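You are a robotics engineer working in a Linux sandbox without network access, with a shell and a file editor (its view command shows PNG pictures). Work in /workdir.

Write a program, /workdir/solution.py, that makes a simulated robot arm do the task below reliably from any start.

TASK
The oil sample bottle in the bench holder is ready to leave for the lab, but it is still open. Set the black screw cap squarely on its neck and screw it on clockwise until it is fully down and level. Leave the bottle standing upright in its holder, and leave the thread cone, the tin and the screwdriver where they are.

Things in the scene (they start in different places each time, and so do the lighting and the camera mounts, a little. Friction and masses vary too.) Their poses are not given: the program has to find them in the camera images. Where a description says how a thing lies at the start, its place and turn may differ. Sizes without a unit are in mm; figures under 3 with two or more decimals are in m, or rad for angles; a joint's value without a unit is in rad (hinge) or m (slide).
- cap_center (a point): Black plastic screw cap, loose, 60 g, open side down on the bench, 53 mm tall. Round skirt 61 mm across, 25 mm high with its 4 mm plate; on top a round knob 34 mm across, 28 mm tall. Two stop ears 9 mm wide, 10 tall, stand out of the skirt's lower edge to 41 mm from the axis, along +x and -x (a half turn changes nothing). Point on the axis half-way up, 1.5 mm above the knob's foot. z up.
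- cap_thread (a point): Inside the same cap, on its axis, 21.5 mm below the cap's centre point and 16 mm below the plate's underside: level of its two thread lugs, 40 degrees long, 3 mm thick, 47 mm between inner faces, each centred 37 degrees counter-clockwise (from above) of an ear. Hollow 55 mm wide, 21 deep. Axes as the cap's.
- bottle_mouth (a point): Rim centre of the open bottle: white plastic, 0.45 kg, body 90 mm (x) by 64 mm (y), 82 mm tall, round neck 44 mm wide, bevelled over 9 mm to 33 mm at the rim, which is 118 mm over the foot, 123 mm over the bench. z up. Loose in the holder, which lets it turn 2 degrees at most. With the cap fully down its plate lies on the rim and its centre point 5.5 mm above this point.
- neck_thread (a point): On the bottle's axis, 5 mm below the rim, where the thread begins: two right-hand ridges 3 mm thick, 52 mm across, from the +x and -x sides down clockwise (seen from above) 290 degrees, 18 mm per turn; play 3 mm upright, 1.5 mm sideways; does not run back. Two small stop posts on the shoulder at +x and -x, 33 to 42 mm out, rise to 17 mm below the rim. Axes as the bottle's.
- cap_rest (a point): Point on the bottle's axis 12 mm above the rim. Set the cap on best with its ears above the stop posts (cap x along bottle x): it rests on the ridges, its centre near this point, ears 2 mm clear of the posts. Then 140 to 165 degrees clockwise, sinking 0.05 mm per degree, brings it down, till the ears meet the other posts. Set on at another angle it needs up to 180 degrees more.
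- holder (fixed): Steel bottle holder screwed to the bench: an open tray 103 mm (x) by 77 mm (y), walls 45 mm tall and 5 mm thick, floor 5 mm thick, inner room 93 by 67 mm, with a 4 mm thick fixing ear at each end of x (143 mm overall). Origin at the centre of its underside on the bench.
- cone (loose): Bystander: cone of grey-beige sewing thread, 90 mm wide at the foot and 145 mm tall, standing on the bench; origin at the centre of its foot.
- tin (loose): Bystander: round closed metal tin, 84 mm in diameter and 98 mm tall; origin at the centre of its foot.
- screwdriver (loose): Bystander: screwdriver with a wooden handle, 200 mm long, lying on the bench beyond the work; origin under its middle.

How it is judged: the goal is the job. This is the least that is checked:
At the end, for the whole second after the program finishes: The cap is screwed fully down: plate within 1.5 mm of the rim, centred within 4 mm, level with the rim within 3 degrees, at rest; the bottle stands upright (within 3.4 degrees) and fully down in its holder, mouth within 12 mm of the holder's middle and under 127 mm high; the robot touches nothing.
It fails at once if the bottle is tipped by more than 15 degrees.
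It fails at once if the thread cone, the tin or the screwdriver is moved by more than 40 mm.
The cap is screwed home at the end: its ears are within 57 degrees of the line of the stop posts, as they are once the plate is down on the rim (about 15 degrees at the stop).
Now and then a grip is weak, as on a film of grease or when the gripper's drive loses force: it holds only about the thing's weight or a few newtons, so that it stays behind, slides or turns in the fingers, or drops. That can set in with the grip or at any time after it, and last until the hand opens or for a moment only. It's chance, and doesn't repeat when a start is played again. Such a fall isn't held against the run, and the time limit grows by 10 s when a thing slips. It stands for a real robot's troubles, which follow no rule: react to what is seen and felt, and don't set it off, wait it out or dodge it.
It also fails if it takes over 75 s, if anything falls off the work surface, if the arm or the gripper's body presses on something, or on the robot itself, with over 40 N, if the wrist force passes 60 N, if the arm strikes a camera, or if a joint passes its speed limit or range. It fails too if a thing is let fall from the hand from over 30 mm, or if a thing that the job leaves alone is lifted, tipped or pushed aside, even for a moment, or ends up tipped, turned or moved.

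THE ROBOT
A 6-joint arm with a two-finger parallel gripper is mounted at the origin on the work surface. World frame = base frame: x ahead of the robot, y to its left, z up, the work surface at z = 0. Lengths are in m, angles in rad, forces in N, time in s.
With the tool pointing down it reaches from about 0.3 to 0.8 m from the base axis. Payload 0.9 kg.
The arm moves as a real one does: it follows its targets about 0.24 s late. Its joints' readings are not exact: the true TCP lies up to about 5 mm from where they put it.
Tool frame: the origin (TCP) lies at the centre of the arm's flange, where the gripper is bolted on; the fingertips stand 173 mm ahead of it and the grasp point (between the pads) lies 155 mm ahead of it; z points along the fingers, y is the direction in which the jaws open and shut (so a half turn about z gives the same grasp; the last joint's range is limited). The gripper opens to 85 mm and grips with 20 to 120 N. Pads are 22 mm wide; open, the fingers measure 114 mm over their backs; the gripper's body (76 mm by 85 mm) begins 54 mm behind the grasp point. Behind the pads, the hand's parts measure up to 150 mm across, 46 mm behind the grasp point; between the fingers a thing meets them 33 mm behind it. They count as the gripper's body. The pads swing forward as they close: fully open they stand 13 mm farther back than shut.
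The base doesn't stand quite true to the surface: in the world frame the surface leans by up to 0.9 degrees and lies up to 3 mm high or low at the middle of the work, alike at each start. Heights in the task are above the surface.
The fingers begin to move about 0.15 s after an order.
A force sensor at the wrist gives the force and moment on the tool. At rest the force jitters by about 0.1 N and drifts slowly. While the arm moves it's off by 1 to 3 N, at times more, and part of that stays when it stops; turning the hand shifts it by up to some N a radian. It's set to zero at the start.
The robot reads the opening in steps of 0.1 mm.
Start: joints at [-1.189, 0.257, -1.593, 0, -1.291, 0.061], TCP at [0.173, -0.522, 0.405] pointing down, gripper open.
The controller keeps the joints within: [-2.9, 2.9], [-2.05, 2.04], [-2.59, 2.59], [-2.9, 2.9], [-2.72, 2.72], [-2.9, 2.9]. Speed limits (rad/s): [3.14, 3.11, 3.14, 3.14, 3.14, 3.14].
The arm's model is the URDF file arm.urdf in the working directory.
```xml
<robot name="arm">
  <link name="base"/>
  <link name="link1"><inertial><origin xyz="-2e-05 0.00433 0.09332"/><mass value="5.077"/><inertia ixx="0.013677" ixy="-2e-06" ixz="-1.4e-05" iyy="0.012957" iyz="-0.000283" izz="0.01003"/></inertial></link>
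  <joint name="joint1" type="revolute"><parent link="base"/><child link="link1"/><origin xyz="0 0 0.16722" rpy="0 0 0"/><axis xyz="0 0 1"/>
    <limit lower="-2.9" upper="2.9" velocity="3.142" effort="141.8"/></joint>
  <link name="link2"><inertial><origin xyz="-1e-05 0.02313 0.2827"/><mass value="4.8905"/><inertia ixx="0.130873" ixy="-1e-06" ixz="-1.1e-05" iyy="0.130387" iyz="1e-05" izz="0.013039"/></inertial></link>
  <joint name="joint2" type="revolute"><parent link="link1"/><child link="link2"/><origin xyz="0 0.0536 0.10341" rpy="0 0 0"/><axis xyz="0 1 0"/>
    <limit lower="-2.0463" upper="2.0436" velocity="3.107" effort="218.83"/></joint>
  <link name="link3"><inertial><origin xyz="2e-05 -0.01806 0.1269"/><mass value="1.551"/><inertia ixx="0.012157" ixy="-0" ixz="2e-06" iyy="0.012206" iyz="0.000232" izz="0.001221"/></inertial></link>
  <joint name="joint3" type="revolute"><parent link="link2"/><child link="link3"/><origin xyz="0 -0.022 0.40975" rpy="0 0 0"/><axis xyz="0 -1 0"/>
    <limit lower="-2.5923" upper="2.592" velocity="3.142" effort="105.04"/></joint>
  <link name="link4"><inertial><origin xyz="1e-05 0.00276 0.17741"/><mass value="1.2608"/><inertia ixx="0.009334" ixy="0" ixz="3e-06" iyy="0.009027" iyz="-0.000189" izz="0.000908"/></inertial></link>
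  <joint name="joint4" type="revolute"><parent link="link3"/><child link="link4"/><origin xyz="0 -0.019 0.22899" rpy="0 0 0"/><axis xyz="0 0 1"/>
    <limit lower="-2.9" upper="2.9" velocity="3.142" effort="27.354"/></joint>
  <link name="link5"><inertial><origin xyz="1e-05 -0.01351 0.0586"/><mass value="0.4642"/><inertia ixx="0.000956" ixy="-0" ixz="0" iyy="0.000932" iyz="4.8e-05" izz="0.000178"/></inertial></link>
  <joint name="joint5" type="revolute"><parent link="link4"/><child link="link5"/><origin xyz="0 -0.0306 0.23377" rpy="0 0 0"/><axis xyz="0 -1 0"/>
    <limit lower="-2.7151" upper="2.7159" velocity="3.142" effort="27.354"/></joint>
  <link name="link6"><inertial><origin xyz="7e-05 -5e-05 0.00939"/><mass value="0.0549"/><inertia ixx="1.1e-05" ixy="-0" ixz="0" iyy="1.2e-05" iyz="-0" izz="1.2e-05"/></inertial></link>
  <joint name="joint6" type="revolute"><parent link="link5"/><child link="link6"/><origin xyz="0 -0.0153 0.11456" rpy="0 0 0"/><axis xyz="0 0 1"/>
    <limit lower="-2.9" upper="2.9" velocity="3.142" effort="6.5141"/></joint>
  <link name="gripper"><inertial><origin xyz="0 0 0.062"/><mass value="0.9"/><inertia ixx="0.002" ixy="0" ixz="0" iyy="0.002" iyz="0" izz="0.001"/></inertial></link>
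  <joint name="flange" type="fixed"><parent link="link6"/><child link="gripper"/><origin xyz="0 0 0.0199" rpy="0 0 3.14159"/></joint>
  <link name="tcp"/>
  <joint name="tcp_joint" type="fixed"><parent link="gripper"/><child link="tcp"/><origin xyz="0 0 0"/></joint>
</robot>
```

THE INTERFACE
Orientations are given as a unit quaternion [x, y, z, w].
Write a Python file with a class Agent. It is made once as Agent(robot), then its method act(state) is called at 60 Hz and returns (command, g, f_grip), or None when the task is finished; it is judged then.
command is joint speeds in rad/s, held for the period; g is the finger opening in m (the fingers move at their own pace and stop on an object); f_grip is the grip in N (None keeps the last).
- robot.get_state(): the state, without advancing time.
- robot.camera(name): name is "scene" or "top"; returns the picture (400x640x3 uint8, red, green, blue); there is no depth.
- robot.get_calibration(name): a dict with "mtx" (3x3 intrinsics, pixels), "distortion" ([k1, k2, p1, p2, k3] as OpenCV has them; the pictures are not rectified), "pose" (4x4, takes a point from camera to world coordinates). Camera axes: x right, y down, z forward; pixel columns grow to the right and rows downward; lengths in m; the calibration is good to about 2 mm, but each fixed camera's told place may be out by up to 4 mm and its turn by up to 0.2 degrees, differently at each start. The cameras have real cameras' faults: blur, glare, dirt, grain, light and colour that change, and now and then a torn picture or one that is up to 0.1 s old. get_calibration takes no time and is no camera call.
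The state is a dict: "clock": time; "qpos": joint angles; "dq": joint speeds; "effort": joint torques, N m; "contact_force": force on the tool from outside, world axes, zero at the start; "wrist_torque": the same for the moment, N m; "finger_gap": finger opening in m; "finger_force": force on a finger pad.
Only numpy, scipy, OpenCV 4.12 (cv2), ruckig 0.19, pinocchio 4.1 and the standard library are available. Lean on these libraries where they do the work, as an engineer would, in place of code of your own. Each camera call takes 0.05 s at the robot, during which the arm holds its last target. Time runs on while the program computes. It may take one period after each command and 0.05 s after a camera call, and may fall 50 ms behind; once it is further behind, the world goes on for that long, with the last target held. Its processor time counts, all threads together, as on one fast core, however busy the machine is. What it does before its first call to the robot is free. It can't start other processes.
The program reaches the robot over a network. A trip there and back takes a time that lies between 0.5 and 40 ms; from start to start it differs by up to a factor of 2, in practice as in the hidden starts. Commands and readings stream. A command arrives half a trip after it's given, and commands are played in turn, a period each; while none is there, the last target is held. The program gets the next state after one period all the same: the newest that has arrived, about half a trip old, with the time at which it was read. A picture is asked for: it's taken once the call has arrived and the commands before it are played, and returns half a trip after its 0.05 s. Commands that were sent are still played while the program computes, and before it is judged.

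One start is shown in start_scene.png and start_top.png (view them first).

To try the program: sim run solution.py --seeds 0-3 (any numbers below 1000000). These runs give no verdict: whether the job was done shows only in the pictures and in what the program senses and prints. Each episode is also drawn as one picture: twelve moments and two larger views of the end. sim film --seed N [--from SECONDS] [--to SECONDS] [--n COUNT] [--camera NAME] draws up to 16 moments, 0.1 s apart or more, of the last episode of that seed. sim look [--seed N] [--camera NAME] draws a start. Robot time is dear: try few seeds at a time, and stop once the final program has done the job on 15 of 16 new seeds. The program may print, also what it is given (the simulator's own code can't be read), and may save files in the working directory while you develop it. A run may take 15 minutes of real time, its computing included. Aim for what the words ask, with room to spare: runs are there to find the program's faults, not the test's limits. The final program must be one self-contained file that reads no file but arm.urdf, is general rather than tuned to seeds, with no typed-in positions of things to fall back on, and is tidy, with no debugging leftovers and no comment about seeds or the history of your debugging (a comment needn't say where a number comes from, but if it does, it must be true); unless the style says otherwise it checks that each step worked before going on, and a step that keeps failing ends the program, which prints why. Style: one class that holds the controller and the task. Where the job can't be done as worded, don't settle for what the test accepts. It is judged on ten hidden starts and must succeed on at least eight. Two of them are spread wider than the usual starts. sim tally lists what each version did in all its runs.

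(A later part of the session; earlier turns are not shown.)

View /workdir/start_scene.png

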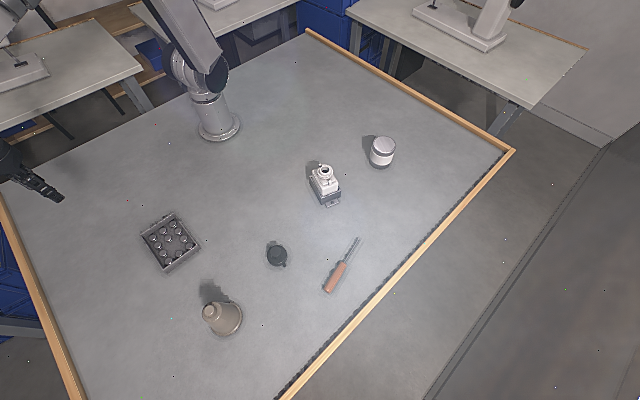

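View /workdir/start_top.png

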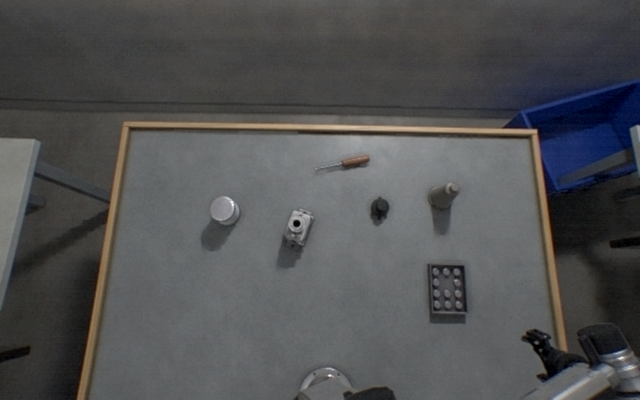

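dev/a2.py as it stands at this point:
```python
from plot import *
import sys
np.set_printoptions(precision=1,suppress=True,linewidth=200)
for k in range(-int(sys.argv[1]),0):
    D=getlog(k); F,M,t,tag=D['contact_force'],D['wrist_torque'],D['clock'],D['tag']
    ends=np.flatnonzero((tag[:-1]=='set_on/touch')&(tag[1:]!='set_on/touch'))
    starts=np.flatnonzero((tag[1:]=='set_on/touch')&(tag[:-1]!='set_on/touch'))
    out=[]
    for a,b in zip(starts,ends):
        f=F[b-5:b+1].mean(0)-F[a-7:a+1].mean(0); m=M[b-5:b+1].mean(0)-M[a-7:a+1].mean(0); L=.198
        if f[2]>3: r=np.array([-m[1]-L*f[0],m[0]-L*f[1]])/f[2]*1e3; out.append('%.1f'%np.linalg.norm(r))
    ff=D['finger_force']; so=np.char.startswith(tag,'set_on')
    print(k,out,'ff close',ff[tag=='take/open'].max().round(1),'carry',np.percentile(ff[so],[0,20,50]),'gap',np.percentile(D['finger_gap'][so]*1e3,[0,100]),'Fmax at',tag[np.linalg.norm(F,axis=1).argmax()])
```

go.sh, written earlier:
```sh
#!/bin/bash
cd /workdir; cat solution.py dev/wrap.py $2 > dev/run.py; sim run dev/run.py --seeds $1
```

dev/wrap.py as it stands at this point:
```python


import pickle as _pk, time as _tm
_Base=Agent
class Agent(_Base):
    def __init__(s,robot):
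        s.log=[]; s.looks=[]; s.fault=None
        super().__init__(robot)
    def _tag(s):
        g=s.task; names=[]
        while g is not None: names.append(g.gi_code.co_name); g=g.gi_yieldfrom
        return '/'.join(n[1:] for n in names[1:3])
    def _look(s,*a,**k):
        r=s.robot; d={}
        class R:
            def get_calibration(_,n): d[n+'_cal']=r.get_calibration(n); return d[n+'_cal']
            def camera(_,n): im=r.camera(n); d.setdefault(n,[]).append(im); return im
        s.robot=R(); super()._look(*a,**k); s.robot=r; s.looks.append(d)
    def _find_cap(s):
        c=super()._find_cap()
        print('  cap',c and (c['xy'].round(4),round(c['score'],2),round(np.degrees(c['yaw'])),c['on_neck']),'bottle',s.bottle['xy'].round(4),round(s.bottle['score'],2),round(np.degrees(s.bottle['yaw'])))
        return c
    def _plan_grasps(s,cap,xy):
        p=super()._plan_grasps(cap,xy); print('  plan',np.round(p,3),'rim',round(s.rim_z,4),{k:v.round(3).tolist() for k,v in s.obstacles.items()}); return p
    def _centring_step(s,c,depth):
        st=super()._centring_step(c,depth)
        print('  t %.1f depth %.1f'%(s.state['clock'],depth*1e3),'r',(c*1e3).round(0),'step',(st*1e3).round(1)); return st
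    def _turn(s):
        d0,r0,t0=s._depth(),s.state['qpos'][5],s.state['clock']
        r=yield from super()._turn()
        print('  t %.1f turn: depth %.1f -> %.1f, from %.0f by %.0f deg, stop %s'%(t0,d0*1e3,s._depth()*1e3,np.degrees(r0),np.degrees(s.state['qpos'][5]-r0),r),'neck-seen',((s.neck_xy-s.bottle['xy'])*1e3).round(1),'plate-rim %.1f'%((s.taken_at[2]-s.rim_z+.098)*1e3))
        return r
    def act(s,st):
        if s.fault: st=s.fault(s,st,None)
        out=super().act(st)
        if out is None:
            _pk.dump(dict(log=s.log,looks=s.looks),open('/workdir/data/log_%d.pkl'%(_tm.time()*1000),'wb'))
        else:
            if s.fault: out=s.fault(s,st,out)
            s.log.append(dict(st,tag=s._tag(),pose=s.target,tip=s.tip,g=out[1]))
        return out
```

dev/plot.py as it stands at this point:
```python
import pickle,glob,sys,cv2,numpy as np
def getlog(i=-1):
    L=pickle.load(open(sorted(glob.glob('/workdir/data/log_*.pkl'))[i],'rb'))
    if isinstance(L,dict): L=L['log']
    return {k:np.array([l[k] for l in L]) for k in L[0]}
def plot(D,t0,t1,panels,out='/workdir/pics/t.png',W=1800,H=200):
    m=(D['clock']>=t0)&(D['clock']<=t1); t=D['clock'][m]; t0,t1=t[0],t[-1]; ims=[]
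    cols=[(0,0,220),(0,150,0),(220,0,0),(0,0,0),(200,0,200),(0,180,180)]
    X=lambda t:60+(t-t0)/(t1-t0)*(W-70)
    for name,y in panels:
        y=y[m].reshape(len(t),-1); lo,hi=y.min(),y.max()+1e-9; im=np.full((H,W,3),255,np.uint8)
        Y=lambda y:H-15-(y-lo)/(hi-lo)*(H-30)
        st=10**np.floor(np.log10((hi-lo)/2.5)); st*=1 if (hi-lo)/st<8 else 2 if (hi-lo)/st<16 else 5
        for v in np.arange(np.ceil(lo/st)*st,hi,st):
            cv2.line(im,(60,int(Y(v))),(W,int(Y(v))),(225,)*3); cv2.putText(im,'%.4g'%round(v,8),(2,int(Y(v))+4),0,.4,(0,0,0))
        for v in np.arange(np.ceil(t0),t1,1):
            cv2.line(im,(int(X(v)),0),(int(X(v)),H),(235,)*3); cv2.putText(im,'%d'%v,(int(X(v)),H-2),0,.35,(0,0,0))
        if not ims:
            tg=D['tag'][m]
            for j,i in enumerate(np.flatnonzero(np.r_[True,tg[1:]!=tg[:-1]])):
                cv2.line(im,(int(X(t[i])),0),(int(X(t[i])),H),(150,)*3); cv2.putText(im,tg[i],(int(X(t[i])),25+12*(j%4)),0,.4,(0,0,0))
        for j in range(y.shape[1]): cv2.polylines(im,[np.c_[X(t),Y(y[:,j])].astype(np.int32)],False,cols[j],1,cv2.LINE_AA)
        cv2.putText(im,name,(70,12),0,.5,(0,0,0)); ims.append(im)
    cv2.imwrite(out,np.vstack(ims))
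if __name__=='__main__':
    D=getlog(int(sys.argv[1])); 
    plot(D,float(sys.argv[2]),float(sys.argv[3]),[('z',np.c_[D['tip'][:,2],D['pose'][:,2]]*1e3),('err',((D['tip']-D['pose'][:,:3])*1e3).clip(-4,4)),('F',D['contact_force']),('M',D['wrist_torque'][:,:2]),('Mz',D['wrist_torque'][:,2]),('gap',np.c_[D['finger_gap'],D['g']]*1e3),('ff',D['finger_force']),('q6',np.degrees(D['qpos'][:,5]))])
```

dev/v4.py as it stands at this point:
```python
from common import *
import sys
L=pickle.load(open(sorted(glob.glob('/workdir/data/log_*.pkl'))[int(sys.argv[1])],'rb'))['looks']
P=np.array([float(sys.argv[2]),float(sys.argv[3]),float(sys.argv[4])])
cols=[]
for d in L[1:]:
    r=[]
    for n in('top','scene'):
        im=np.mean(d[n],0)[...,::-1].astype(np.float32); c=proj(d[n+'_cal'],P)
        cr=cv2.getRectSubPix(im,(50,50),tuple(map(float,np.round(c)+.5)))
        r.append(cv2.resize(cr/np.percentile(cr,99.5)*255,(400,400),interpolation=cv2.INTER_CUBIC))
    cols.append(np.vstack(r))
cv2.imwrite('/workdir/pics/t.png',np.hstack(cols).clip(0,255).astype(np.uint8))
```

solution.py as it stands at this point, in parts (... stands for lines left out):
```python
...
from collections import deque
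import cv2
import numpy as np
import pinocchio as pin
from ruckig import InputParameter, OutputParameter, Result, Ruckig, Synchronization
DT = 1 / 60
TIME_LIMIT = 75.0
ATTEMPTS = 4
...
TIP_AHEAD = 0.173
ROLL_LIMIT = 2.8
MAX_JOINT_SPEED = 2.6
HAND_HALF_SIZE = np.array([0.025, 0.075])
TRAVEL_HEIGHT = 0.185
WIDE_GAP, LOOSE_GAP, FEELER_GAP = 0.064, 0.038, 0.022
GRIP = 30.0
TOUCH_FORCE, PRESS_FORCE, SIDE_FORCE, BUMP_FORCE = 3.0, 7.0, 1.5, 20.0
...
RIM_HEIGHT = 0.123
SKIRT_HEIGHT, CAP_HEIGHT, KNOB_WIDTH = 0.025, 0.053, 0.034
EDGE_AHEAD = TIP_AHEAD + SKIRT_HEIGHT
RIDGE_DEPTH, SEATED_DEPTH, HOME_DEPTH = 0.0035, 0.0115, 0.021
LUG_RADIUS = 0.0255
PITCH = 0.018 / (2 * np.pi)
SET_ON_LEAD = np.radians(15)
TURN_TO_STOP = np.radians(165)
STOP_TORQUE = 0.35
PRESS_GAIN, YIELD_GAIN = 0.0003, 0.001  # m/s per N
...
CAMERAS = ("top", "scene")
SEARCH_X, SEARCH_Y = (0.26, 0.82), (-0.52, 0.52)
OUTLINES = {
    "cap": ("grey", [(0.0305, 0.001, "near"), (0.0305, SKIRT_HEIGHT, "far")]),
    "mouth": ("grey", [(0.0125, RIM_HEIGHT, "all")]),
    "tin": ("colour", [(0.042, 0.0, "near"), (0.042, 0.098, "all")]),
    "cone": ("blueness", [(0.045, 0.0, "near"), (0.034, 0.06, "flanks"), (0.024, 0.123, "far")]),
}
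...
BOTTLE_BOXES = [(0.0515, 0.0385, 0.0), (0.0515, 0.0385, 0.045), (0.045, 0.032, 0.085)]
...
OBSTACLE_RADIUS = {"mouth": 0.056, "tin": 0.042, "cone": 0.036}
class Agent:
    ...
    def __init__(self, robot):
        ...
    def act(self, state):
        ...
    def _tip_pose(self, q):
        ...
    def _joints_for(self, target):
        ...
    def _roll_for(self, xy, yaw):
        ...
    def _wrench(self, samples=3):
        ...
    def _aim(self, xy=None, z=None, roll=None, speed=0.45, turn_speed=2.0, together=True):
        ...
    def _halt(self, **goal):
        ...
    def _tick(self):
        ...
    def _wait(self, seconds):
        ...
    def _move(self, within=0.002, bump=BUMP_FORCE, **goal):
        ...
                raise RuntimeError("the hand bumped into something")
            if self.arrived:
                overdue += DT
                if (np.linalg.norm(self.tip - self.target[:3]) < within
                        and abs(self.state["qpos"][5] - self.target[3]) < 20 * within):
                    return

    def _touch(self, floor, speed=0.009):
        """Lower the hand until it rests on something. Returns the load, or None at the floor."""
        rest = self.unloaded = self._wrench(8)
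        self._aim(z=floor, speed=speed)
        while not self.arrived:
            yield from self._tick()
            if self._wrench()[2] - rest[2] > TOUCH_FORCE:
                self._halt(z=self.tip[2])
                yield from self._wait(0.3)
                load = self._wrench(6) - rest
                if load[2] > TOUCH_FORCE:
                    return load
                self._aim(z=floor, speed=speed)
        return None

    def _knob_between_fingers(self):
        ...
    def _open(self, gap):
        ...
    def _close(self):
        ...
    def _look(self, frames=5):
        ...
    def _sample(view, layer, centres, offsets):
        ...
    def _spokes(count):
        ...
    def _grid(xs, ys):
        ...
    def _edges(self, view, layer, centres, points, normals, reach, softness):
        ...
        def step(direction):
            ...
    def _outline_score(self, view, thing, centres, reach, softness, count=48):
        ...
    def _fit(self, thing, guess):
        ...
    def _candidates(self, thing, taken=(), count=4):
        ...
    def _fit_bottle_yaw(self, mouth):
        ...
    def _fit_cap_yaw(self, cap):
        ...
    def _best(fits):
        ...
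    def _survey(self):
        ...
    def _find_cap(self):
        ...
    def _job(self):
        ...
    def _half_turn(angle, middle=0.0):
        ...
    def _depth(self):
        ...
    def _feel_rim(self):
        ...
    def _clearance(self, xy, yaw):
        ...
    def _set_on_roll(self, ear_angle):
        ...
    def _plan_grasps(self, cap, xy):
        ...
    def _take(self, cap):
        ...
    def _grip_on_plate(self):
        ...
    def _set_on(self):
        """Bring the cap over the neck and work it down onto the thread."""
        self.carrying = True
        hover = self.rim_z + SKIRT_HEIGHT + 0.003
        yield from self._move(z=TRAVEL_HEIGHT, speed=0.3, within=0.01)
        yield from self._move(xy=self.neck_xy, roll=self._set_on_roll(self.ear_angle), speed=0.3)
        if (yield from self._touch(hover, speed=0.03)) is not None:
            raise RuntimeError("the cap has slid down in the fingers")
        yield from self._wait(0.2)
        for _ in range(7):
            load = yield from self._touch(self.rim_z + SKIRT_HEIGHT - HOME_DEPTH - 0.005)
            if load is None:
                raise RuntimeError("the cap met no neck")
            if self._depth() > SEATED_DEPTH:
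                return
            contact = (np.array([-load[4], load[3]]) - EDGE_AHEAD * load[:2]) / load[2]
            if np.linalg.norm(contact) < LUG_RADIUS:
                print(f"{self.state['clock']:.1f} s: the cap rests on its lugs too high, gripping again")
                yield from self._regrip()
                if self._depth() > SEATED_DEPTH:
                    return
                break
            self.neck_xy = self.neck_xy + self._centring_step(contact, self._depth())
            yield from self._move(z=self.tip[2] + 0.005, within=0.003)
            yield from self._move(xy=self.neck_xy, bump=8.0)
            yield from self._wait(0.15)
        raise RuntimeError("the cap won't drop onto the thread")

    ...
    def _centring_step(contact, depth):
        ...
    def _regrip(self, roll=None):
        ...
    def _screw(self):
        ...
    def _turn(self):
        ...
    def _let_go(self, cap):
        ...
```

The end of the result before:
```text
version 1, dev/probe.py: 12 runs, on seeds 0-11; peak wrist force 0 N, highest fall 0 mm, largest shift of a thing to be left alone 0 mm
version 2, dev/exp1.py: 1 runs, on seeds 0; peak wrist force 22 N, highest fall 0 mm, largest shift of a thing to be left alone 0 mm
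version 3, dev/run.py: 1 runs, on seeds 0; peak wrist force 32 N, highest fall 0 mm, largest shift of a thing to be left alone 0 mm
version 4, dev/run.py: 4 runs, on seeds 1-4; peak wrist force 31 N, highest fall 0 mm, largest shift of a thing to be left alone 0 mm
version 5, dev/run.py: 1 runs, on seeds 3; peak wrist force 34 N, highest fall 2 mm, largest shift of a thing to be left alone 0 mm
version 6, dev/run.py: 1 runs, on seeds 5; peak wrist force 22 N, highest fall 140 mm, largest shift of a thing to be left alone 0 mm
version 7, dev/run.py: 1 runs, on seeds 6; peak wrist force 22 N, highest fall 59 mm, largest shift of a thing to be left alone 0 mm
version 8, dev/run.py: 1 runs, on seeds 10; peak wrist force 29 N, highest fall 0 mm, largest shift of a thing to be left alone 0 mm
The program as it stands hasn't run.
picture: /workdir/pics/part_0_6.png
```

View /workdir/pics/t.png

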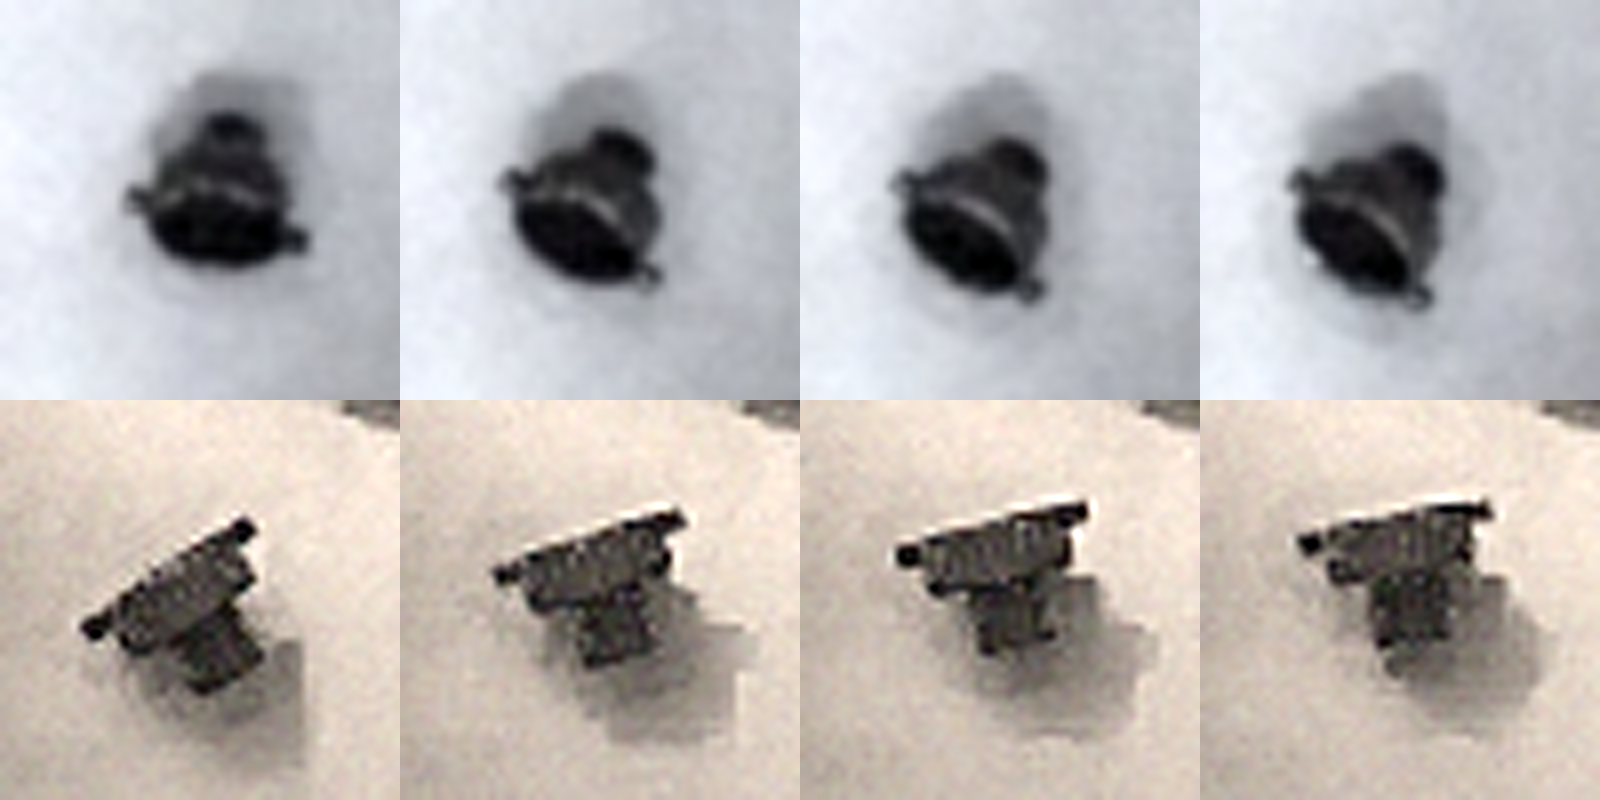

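```bash
cd /workdir; python3 - <<'E'
s=open('solution.py').read()
def R(a,b):
    global s
    assert s.count(a)==1,(s.count(a),a)
    s=s.replace(a,b)
R("def _touch(self, floor, speed=0.009):","def _touch(self, floor, speed=0.009, press=0.0):")
R("self._halt(z=self.tip[2])","self._halt(z=self.tip[2] - press)")
R("if load[2] > TOUCH_FORCE:","if load[2] > TOUCH_FORCE / 2:")
R("self._touch(self.rim_z + SKIRT_HEIGHT - HOME_DEPTH - 0.005)","self._touch(self.rim_z + SKIRT_HEIGHT - HOME_DEPTH - 0.005, press=0.0012)")
open('solution.py','w').write(s)
E
dev/go.sh 20-27 | grep -v "drawn"; cd dev; python3 a2.py 8
```

```text
seed 20: stopped at 85.00 s: out of time (85.0 s, 0.13 s of it while the program computed)
  peaks (forces smoothed over 0.04 s; joint_speed as a share of its limit): {'wrist_N': 33.14, 'joint_speed': 0.6}
  printed:
      cap (array([0.4388, 0.1187]), np.float64(0.96), 177, False) bottle [ 0.5672 -0.1683] 0.43 18
      plan [ 0.    -1.571  0.155] rim 0.1181 {'mouth': [0.567, -0.168], 'tin': [0.582, 0.347], 'cone': [0.546, -0.415]}
    20.5 s: the cap rests on its lugs too high, gripping again
    23.7 s: the cap won't drop onto the thread
      cap (array([ 0.5723, -0.175 ]), np.float64(0.89), 36, True) bottle [ 0.5672 -0.1683] 0.43 18
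      plan [-2.793 -1.222  1.   ] rim 0.1181 {'mouth': [0.567, -0.168], 'tin': [0.582, 0.347], 'cone': [0.546, -0.415]}
    34.7 s: the grip went weak
      cap (array([ 0.5647, -0.1715]), np.float64(0.92), 36, True) bottle [ 0.5672 -0.1683] 0.43 18
      plan [-1.047 -2.618  1.   ] rim 0.1181 {'mouth': [0.567, -0.168], 'tin': [0.582, 0.347], 'cone': [0.546, -0.415]}
      t 50.5 turn: depth 15.7 -> 16.2, from -150 by 21 deg, stop True neck-seen [0. 0.] plate-rim 107.3
    51.4 s: the thread binds, backing off
      t 56.0 turn: depth 11.2 -> 11.2, from -90 by 10 deg, stop True neck-seen [0. 0.] plate-rim 107.3
    56.7 s: the thread binds, backing off
      t 62.0 turn: depth 15.5 -> 17.9, from -90 by 51 deg, stop True neck-seen [0. 0.] plate-rim 107.3
    63.5 s: the thread binds, backing off
      t 67.7 turn: depth 15.3 -> 17.2, from -90 by 50 deg, stop True neck-seen [0. 0.] plate-rim 107.3
    69.2 s: the thread binds, backing off
    69.8 s: the hand bumped into something
      cap (array([ 0.5657, -0.1705]), np.float64(0.86), 60, True) bottle [ 0.5672 -0.1683] 0.43 18
      plan [-1.047 -2.618  1.   ] rim 0.1181 {'mouth': [0.567, -0.168], 'tin': [0.582, 0.347], 'cone': [0.546, -0.415]}
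      t 82.0 turn: depth 16.3 -> 17.4, from -150 by 37 deg, stop True neck-seen [0. 0.] plate-rim 106.7
    83.3 s: the thread binds, backing off
    83.9 s: the hand bumped into something
seed 21: ran (40.83 s, 0.17 s of it while the program computed)
  peaks (forces smoothed over 0.04 s; joint_speed as a share of its limit): {'wrist_N': 28.18, 'joint_speed': 0.6}
  printed:
      cap (array([ 0.4922, -0.0212]), np.float64(0.96), 6, False) bottle [0.6392 0.1712] 0.3 -36
      plan [-0.175 -1.745  0.116] rim 0.1206 {'mouth': [0.639, 0.171], 'tin': [0.554, 0.456], 'cone': [0.572, -0.388]}
      t 20.7 depth 4.7 r [-23.  13.] step [-3.1  1.7]
      t 23.4 depth 5.7 r [ 13. -25.] step [-0.1 -3.5]
    26.4 s: the cap rests on its lugs too high, gripping again
      t 30.0 turn: depth 14.6 -> 21.7, from -57 by 177 deg, stop True neck-seen [-3.2 -1.8] plate-rim -1.9
      cap (array([0.6375, 0.1705]), np.float64(0.89), 162, True) bottle [0.6392 0.1712] 0.3 -36
    The cap is screwed down, its ears 18 degrees from the posts.
seed 22: ran (33.95 s, 0.12 s of it while the program computed)
  peaks (forces smoothed over 0.04 s; joint_speed as a share of its limit): {'wrist_N': 24.9, 'joint_speed': 0.6}
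  printed:
      cap (array([0.5478, 0.1385]), np.float64(0.9), 27, False) bottle [ 0.4503 -0.043 ] 0.37 32
      plan [ 0.    -1.571  0.083] rim 0.1192 {'mouth': [0.45, -0.043], 'tin': [0.544, 0.386], 'cone': [0.606, -0.412]}
    20.0 s: the cap rests on its lugs too high, gripping again
      t 23.8 turn: depth 15.2 -> 21.8, from -129 by 166 deg, stop True neck-seen [0. 0.] plate-rim 0.6
      cap (array([ 0.4495, -0.0445]), np.float64(0.91), 45, True) bottle [ 0.4503 -0.043 ] 0.37 32
    The cap is screwed down, its ears 13 degrees from the posts.
seed 23: ran (36.08 s, 0.23 s of it while the program computed)
  peaks (forces smoothed over 0.04 s; joint_speed as a share of its limit): {'wrist_N': 20.93, 'joint_speed': 0.6}
  printed:
      cap (array([ 0.6303, -0.0262]), np.float64(0.94), 117, False) bottle [0.6057 0.2577] 0.42 -26
      plan [ 0.    -1.571  0.151] rim 0.1212 {'mouth': [0.606, 0.258], 'tin': [0.594, 0.432], 'cone': [0.62, -0.404]}
      t 21.4 depth 5.0 r [-29.   8.] step [-3.4  1. ]
      t 25.0 turn: depth 14.1 -> 21.7, from -117 by 184 deg, stop True neck-seen [-3.4  1. ] plate-rim -2.6
      cap (array([0.6022, 0.257 ]), np.float64(0.87), 168, True) bottle [0.6057 0.2577] 0.42 -26
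    The cap is screwed down, its ears 14 degrees from the posts.
seed 24: ran (34.13 s, 0.23 s of it while the program computed)
  peaks (forces smoothed over 0.04 s; joint_speed as a share of its limit): {'wrist_N': 25.87, 'joint_speed': 0.6}
  printed:
      cap (array([0.5507, 0.0993]), np.float64(0.91), 60, False) bottle [ 0.514  -0.0887] 0.48 -8
      plan [ 0.    -1.571  0.057] rim 0.1187 {'mouth': [0.514, -0.089], 'tin': [0.612, 0.383], 'cone': [0.537, -0.386]}
    20.4 s: the cap rests on its lugs too high, gripping again
      t 23.8 turn: depth 14.4 -> 21.7, from -57 by 181 deg, stop True neck-seen [0. 0.] plate-rim 0.8
      cap (array([ 0.5142, -0.0882]), np.float64(0.95), 6, True) bottle [ 0.514  -0.0887] 0.48 -8
    The cap is screwed down, its ears 14 degrees from the posts.
seed 25: ran (36.62 s, 0.23 s of it while the program computed)
  peaks (forces smoothed over 0.04 s; joint_speed as a share of its limit): {'wrist_N': 26.32, 'joint_speed': 0.6}
  printed:
      cap (array([ 0.4658, -0.27  ]), np.float64(0.9), 120, False) bottle [0.5498 0.15  ] 0.4 -28
      plan [ 0.    -1.571  0.055] rim 0.1205 {'mouth': [0.55, 0.15], 'tin': [0.639, 0.393], 'cone': [0.597, -0.379]}
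      t 22.1 depth 5.0 r [-26.  23.] step [-2.6  2.3]
      t 25.8 turn: depth 14.0 -> 21.5, from -92 by 184 deg, stop True neck-seen [-2.6  2.3] plate-rim -3.8
      cap (array([0.5483, 0.1493]), np.float64(0.88), 168, True) bottle [0.5498 0.15  ] 0.4 -28
    The cap is screwed down, its ears 16 degrees from the posts.
seed 26: stopped at 16.45 s: the force at the wrist passed 60 N (16.45 s, 0.17 s of it while the program computed)
  peaks (forces smoothed over 0.04 s; joint_speed as a share of its limit): {'wrist_N': 63.79, 'joint_speed': 0.6}
  printed:
      cap (array([ 0.527, -0.156]), np.float64(0.88), 84, False) bottle [0.4423 0.1505] 0.36 34
      plan [-0.698 -2.269  0.171] rim 0.1205 {'mouth': [0.442, 0.151], 'tin': [0.644, 0.378], 'cone': [0.575, -0.438]}
    15.7 s: the grip went weak
seed 27: ran (45.16 s, 0.12 s of it while the program computed)
  peaks (forces smoothed over 0.04 s; joint_speed as a share of its limit): {'wrist_N': 28.0, 'joint_speed': 0.6}
  printed:
      cap (array([0.4595, 0.1153]), np.float64(0.92), 78, False) bottle [ 0.5404 -0.2174] 0.33 -28
      plan [-0.349 -1.92   0.208] rim 0.1177 {'mouth': [0.54, -0.217], 'tin': [0.572, 0.429], 'cone': [0.686, -0.408]}
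    20.5 s: the cap rests on its lugs too high, gripping again
    23.6 s: the cap won't drop onto the thread
      cap (array([ 0.5374, -0.2177]), np.float64(0.92), 147, True) bottle [ 0.5404 -0.2174] 0.33 -28
      plan [-0.873 -2.443  1.   ] rim 0.1177 {'mouth': [0.54, -0.217], 'tin': [0.572, 0.429], 'cone': [0.686, -0.408]}
      t 35.6 turn: depth 16.0 -> 21.5, from -140 by 151 deg, stop True neck-seen [0. 0.] plate-rim 107.0
      cap (array([ 0.5407, -0.2169]), np.float64(0.92), 168, True) bottle [ 0.5404 -0.2174] 0.33 -28
    The cap is screwed down, its ears 16 degrees from the posts.
8 run
-8 [] ff close 30.3 carry [38.8 38.9 40. ] gap [33.1 35.5] Fmax at take/grip_on_plate
-7 ['29.4', '31.4', '30.9'] ff close 30.4 carry [31.8 31.8 31.8] gap [33.1 33.1] Fmax at screw/turn
-6 ['30.4', '12.9'] ff close 30.4 carry [33.6 33.6 33.6] gap [33.1 33.3] Fmax at take/grip_on_plate
-5 ['22.9'] ff close 30.6 carry [ 0.   0.  37.2] gap [33.1 46. ] Fmax at set_on/regrip
-4 ['25.4', '27.1', '26.1'] ff close 30.2 carry [ 0.   3.4 36.5] gap [33.1 46. ] Fmax at take/grip_on_plate
-3 ['23.7'] ff close 30.6 carry [ 0.   0.  35.8] gap [33.1 46. ] Fmax at take/grip_on_plate
-2 ['36.4', '11.5'] ff close 30.0 carry [36.6 36.6 36.6] gap [33.1 33.1] Fmax at take/grip_on_plate
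-1 ['24.3'] ff close 30.7 carry [ 0.   0.  39.7] gap [33.1 46. ] Fmax at take/grip_on_plate
```

```bash
cd /workdir/dev; cat > a3.py <<'E'
from plot import *
import sys
np.set_printoptions(precision=1,suppress=True,linewidth=200)
for k in map(int,sys.argv[1:]):
    D=getlog(k); F,M,t,tag=D['contact_force'],D['wrist_torque'],D['clock'],D['tag']
    rim=D['tip'][tag=='feel_rim/touch'][-1,2]
    ends=np.flatnonzero((tag[:-1]=='set_on/touch')&(tag[1:]!='set_on/touch'))
    starts=np.flatnonzero((tag[1:]=='set_on/touch')&(tag[:-1]!='set_on/touch'))
    print('log',k,D['tip'][starts[0]]*1e3)
    for a,b in zip(starts,ends):
        if F[b,2]-F[a,2]<1.5: continue
        print('  touch; base vs 0.5 s later',F[a+20:a+40].mean(0)-F[a-7:a+1].mean(0),(M[a+20:a+40].mean(0)-M[a-7:a+1].mean(0))/.198)
        for j in range(b-36,b+1,6):
            f=F[j-5:j+1].mean(0)-F[a-7:a+1].mean(0); m=M[j-5:j+1].mean(0)-M[a-7:a+1].mean(0); L=.198
            r=np.array([-m[1]-L*f[0],m[0]-L*f[1]])/f[2]*1e3
            print('    %.1f depth %.1f'%(t[j],(rim+.025-D['tip'][j,2])*1e3),f,*((r,'%.1f %.0f'%(np.linalg.norm(r),np.degrees(np.arctan2(r[1],r[0])))) if f[2]>1 else ()))
E
python3 a3.py -1 -2 -3 -4 -5; cd ..; sim film --seed 20 --from 19 --to 53 --n 12 --camera scene
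```

```text
log -1 [ 540.8 -215.9  186.4]
  touch; base vs 0.5 s later [-0.1  0.1  0.1] [ 0.  -0.1  0. ]
    19.9 depth 0.9 [0.  0.1 0. ]
    20.0 depth 1.8 [ 0.1 -0.  -0. ]
    20.1 depth 2.7 [ 0.1 -0.1  0.1]
    20.2 depth 3.4 [-0.1  0.   1.6] [-18.7  21. ] 28.1 132
    20.3 depth 3.7 [-0.9  1.   5.4] [-24.1   3.2] 24.3 172
    20.4 depth 3.8 [-1.3  1.3  7.1] [-25.    5.9] 25.7 167
    20.5 depth 3.8 [-1.3  1.3  7. ] [-23.8   5. ] 24.3 168
log -2 [549.8 148.2 186.1]
  touch; base vs 0.5 s later [-0.  -0.2  0.1] [ 0.  0. -0.]
    21.5 depth 2.3 [ 0.1 -0.1 -0.2]
    21.6 depth 3.1 [ 0.1 -0.1 -0.2]
    21.7 depth 4.1 [-0.  -0.1 -0.2]
    21.8 depth 4.7 [-0.2 -0.2  1.7] [-45.2  51.4] 68.4 131
    21.9 depth 5.0 [-1.3 -0.7  5.7] [-22.9  23.6] 32.9 134
    22.0 depth 5.0 [-1.6 -0.9  7.4] [-28.8  22.6] 36.6 142
    22.1 depth 5.0 [-1.7 -0.9  7.4] [-28.2  23. ] 36.4 141
  touch; base vs 0.5 s later [-0.1  0.1 -0.1] [-0. -0.  0.]
    25.1 depth 11.4 [ 0.   0.2 -0.1]
    25.2 depth 12.3 [ 0.1  0.  -0.1]
    25.3 depth 13.2 [ 0.   0.1 -0. ]
    25.4 depth 14.0 [-0.2 -0.1  1. ] [-0.4 19.6] 19.6 91
    25.5 depth 14.0 [-1.7 -0.3  7.4] [-11.1  -4.6] 12.1 -158
    25.6 depth 14.0 [-2.5 -0.6  7.8] [-10.9  -2.4] 11.2 -168
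    25.7 depth 14.0 [-2.4 -0.6  7.7] [-11.4  -1.7] 11.5 -172
log -3 [514.9 -87.1 185.9]
  touch; base vs 0.5 s later [ 0.2 -0.1  0.2] [-0.  0.  0.]
    19.8 depth 5.5 [-1.   0.1  0.6]
    19.9 depth 6.5 [-1.5  0.1  0.4]
    20.0 depth 7.4 [-1.6  0.1  0.7]
    20.1 depth 8.0 [-1.7 -0.2  2.1] [-14.5  -3.6] 15.0 -166
    20.2 depth 8.6 [-2.1 -0.5  4.3] [ -7.6 -21.7] 23.0 -109
    20.3 depth 8.9 [-1.7 -1.4  3.9] [ -6.8 -24.6] 25.5 -105
    20.4 depth 8.9 [-1.6 -1.4  3.5] [ -5.3 -23.1] 23.7 -103
log -4 [639.2 169.9 186.6]
  touch; base vs 0.5 s later [ 0.1 -0.1  0.3] [0. 0. 0.]
    20.1 depth 1.9 [ 0.1 -0.1  0.3]
    20.2 depth 2.8 [-0.  -0.   0.2]
    20.3 depth 3.7 [-0.1 -0.1  0.2]
    20.4 depth 4.4 [-0.3 -0.1  1.4] [ 1.4 25.1] 25.1 87
    20.5 depth 4.6 [-1.3 -0.3  5. ] [-20.9  12.6] 24.4 149
    20.6 depth 4.6 [-1.8 -0.4  6.6] [-22.9  12.5] 26.1 151
    20.7 depth 4.6 [-1.8 -0.4  6.6] [-22.8  11.3] 25.4 154
  touch; base vs 0.5 s later [ 0.1 -0.1 -0. ] [ 0.  -0.1  0. ]
    22.8 depth 1.0 [0.  0.  0.1]
    22.9 depth 2.4 [ 0.  -0.   0.3]
    23.0 depth 4.1 [-0.1 -0.1  0. ]
    23.1 depth 5.3 [-0.3  0.   1.5] [ 40.7 -11.3] 42.2 -16
    23.2 depth 5.6 [-1.3  0.2  5.5] [ 12.6 -22. ] 25.3 -60
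    23.3 depth 5.7 [-1.6  0.1  6.6] [ 13.5 -23.8] 27.4 -60
    23.4 depth 5.7 [-1.6  0.1  6.6] [ 13.2 -23.6] 27.1 -61
  touch; base vs 0.5 s later [-0.  -0.1 -0. ] [-0. -0.  0.]
    25.8 depth 2.4 [-0.  -0.1 -0. ]
    25.9 depth 4.1 [-0.1 -0.   0. ]
    26.0 depth 5.8 [-0.5  0.3  0.5]
    26.1 depth 6.9 [-0.9  0.4  1.6] [ -1.6 -15.8] 15.9 -96
    26.2 depth 7.6 [-1.5 -0.6  3.7] [ -2.5 -24.5] 24.6 -96
    26.3 depth 7.8 [-1.6 -1.4  4.7] [ -8.7 -25.1] 26.5 -109
    26.4 depth 7.8 [-1.6 -1.5  4.6] [-11.6 -23.4] 26.1 -116
log -5 [451.6 -41.5 185.9]
  touch; base vs 0.5 s later [-0.2 -0.1  0. ] [ 0.  -0.1 -0. ]
    19.4 depth 2.2 [-0.3  0.1 -0. ]
    19.5 depth 3.1 [-0.3  0.1 -0.1]
    19.6 depth 4.0 [-0.3  0.1  0. ]
    19.7 depth 4.7 [-0.4  0.1  1.4] [  9.9 -13.6] 16.8 -54
    19.8 depth 5.1 [-1.3 -0.1  5.9] [-13.9 -11.5] 18.0 -141
    19.9 depth 5.2 [-1.9 -0.1  7.9] [-17.1 -11.9] 20.8 -145
    20.0 depth 5.2 [-1.8 -0.   7.8] [-18.3 -13.8] 22.9 -143
picture: /workdir/pics/part_1_20.png
```

View /workdir/pics/part_1_20.png

```bash
cd /workdir; python3 - <<'E'
s=open('dev/wrap.py').read()
a=s.index("    def act(s,st):")
s=s[:a]+'''    def act(s,st):
        if s.fault: st=s.fault(s,st,None)
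        out=super().act(st)
        if out is not None:
            if s.fault: out=s.fault(s,st,out)
            _pk.dump(('log',dict(st,tag=s._tag(),pose=s.target,tip=s.tip,g=out[1])),s.file)
        s.file.flush()
        return out
'''
s=s.replace("s.log=[]; s.looks=[];","import os; s.name='/workdir/data/run_%d_%d.pkl'%(_tm.time(),os.getpid()%1000*1000+int.from_bytes(os.urandom(1))); s.file=open(s.name,'wb'); print('  ',s.name);").replace("s.looks.append(d)","_pk.dump(('looks',d),s.file)")
open('dev/wrap.py','w').write(s)
s=open('dev/plot.py').read()
a=s.index("def getlog"); b=s.index("def plot")
s=s[:a]+'''def getrun(i):
    fs=sorted(glob.glob('/workdir/data/run_*.pkl')); f=open(fs[i] if i<0 else [x for x in fs if x.endswith('_%d.pkl'%i)][-1],'rb'); R={'log':[],'looks':[]}
    while True:
        try: k,v=pickle.load(f)
        except Exception: return R
        R[k].append(v)
def getlog(i=-1):
    L=getrun(i)['log']
    return {k:np.array([l[k] for l in L]) for k in L[0]}
'''+s[b:]
open('dev/plot.py','w').write(s)
s=open('dev/v4.py').read()
s=s.replace("L=pickle.load(open(sorted(glob.glob('/workdir/data/log_*.pkl'))[int(sys.argv[1])],'rb'))['looks']","from plot import getrun\nL=getrun(int(sys.argv[1]))['looks']")
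open('dev/v4.py','w').write(s)
E
dev/go.sh 20; cd dev; python3 v4.py -1 0.567 -0.168 0.11; cp ../pics/t.png ../pics/t2.png; python3 plot.py -1 18 99
```

View /workdir/pics/t2.png

View /workdir/pics/t.png

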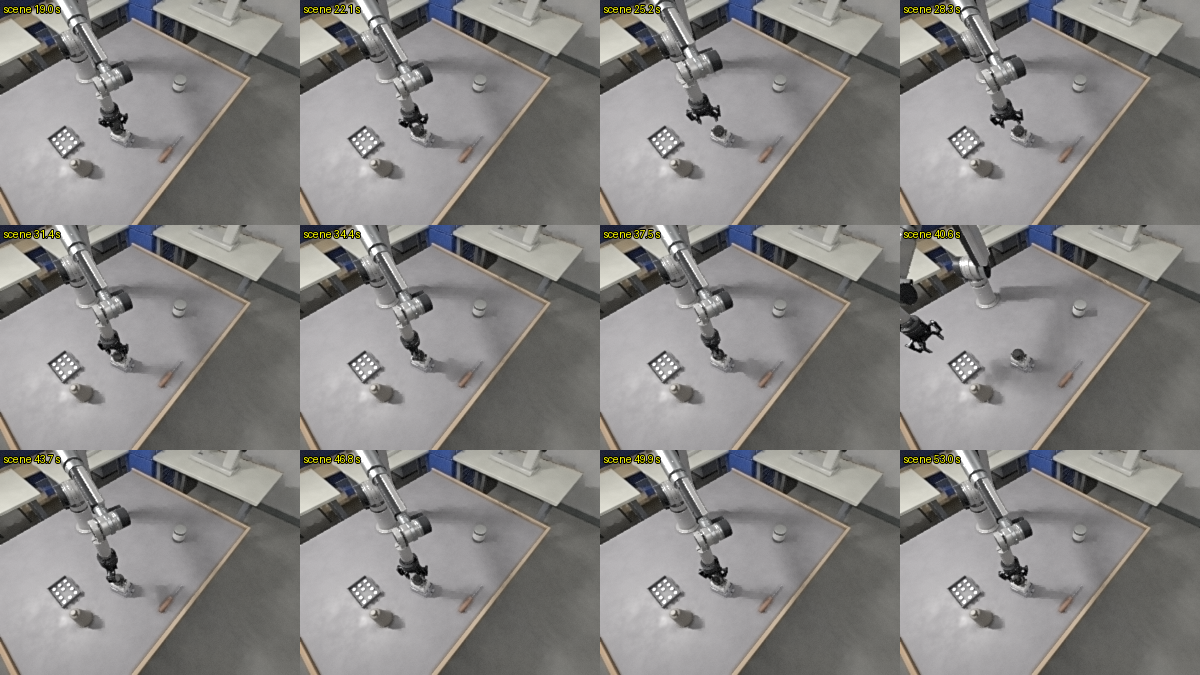

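```text
seed 20: ran (67.04 s, 0.14 s of it while the program computed)
  peaks (forces smoothed over 0.04 s; joint_speed as a share of its limit): {'wrist_N': 30.8, 'joint_speed': 0.6}
  printed:
       /workdir/data/run_1799222840_948027.pkl
      cap (array([0.4388, 0.1187]), np.float64(0.96), 177, False) bottle [ 0.5672 -0.1683] 0.43 18
      plan [ 0.    -1.571  0.155] rim 0.1181 {'mouth': [0.567, -0.168], 'tin': [0.582, 0.347], 'cone': [0.546, -0.415]}
    20.5 s: the cap rests on its lugs too high, gripping again
    23.7 s: the cap won't drop onto the thread
      cap (array([ 0.5728, -0.1748]), np.float64(0.9), 36, True) bottle [ 0.5672 -0.1683] 0.43 18
      plan [-2.793 -1.222  1.   ] rim 0.1181 {'mouth': [0.567, -0.168], 'tin': [0.582, 0.347], 'cone': [0.546, -0.415]}
    34.4 s: the cap left the fingers
      cap (array([ 0.5698, -0.1745]), np.float64(0.89), 33, True) bottle [ 0.5672 -0.1683] 0.43 18
      plan [-1.047 -2.618  1.   ] rim 0.1181 {'mouth': [0.567, -0.168], 'tin': [0.582, 0.347], 'cone': [0.546, -0.415]}
      t 46.4 turn: depth 16.6 -> 16.7, from -150 by -0 deg, stop False neck-seen [0. 0.] plate-rim 106.4
    46.5 s: no stop felt, gripping again
      t 49.7 turn: depth 10.9 -> 10.2, from -90 by 13 deg, stop True neck-seen [0. 0.] plate-rim 106.4
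    50.5 s: the thread binds, backing off
      t 55.6 turn: depth 14.8 -> 17.4, from -90 by 45 deg, stop True neck-seen [0. 0.] plate-rim 106.4
    57.0 s: the thread binds, backing off
      t 61.3 turn: depth 16.6 -> 18.7, from -90 by 35 deg, stop True neck-seen [0. 0.] plate-rim 106.4
      cap (array([ 0.567 , -0.1712]), np.float64(0.89), 42, True) bottle [ 0.5672 -0.1683] 0.43 18
    The cap is screwed down, its ears 24 degrees from the posts.
seed 20 drawn, picture: /workdir/pics/film_31_20.png
1 run
```

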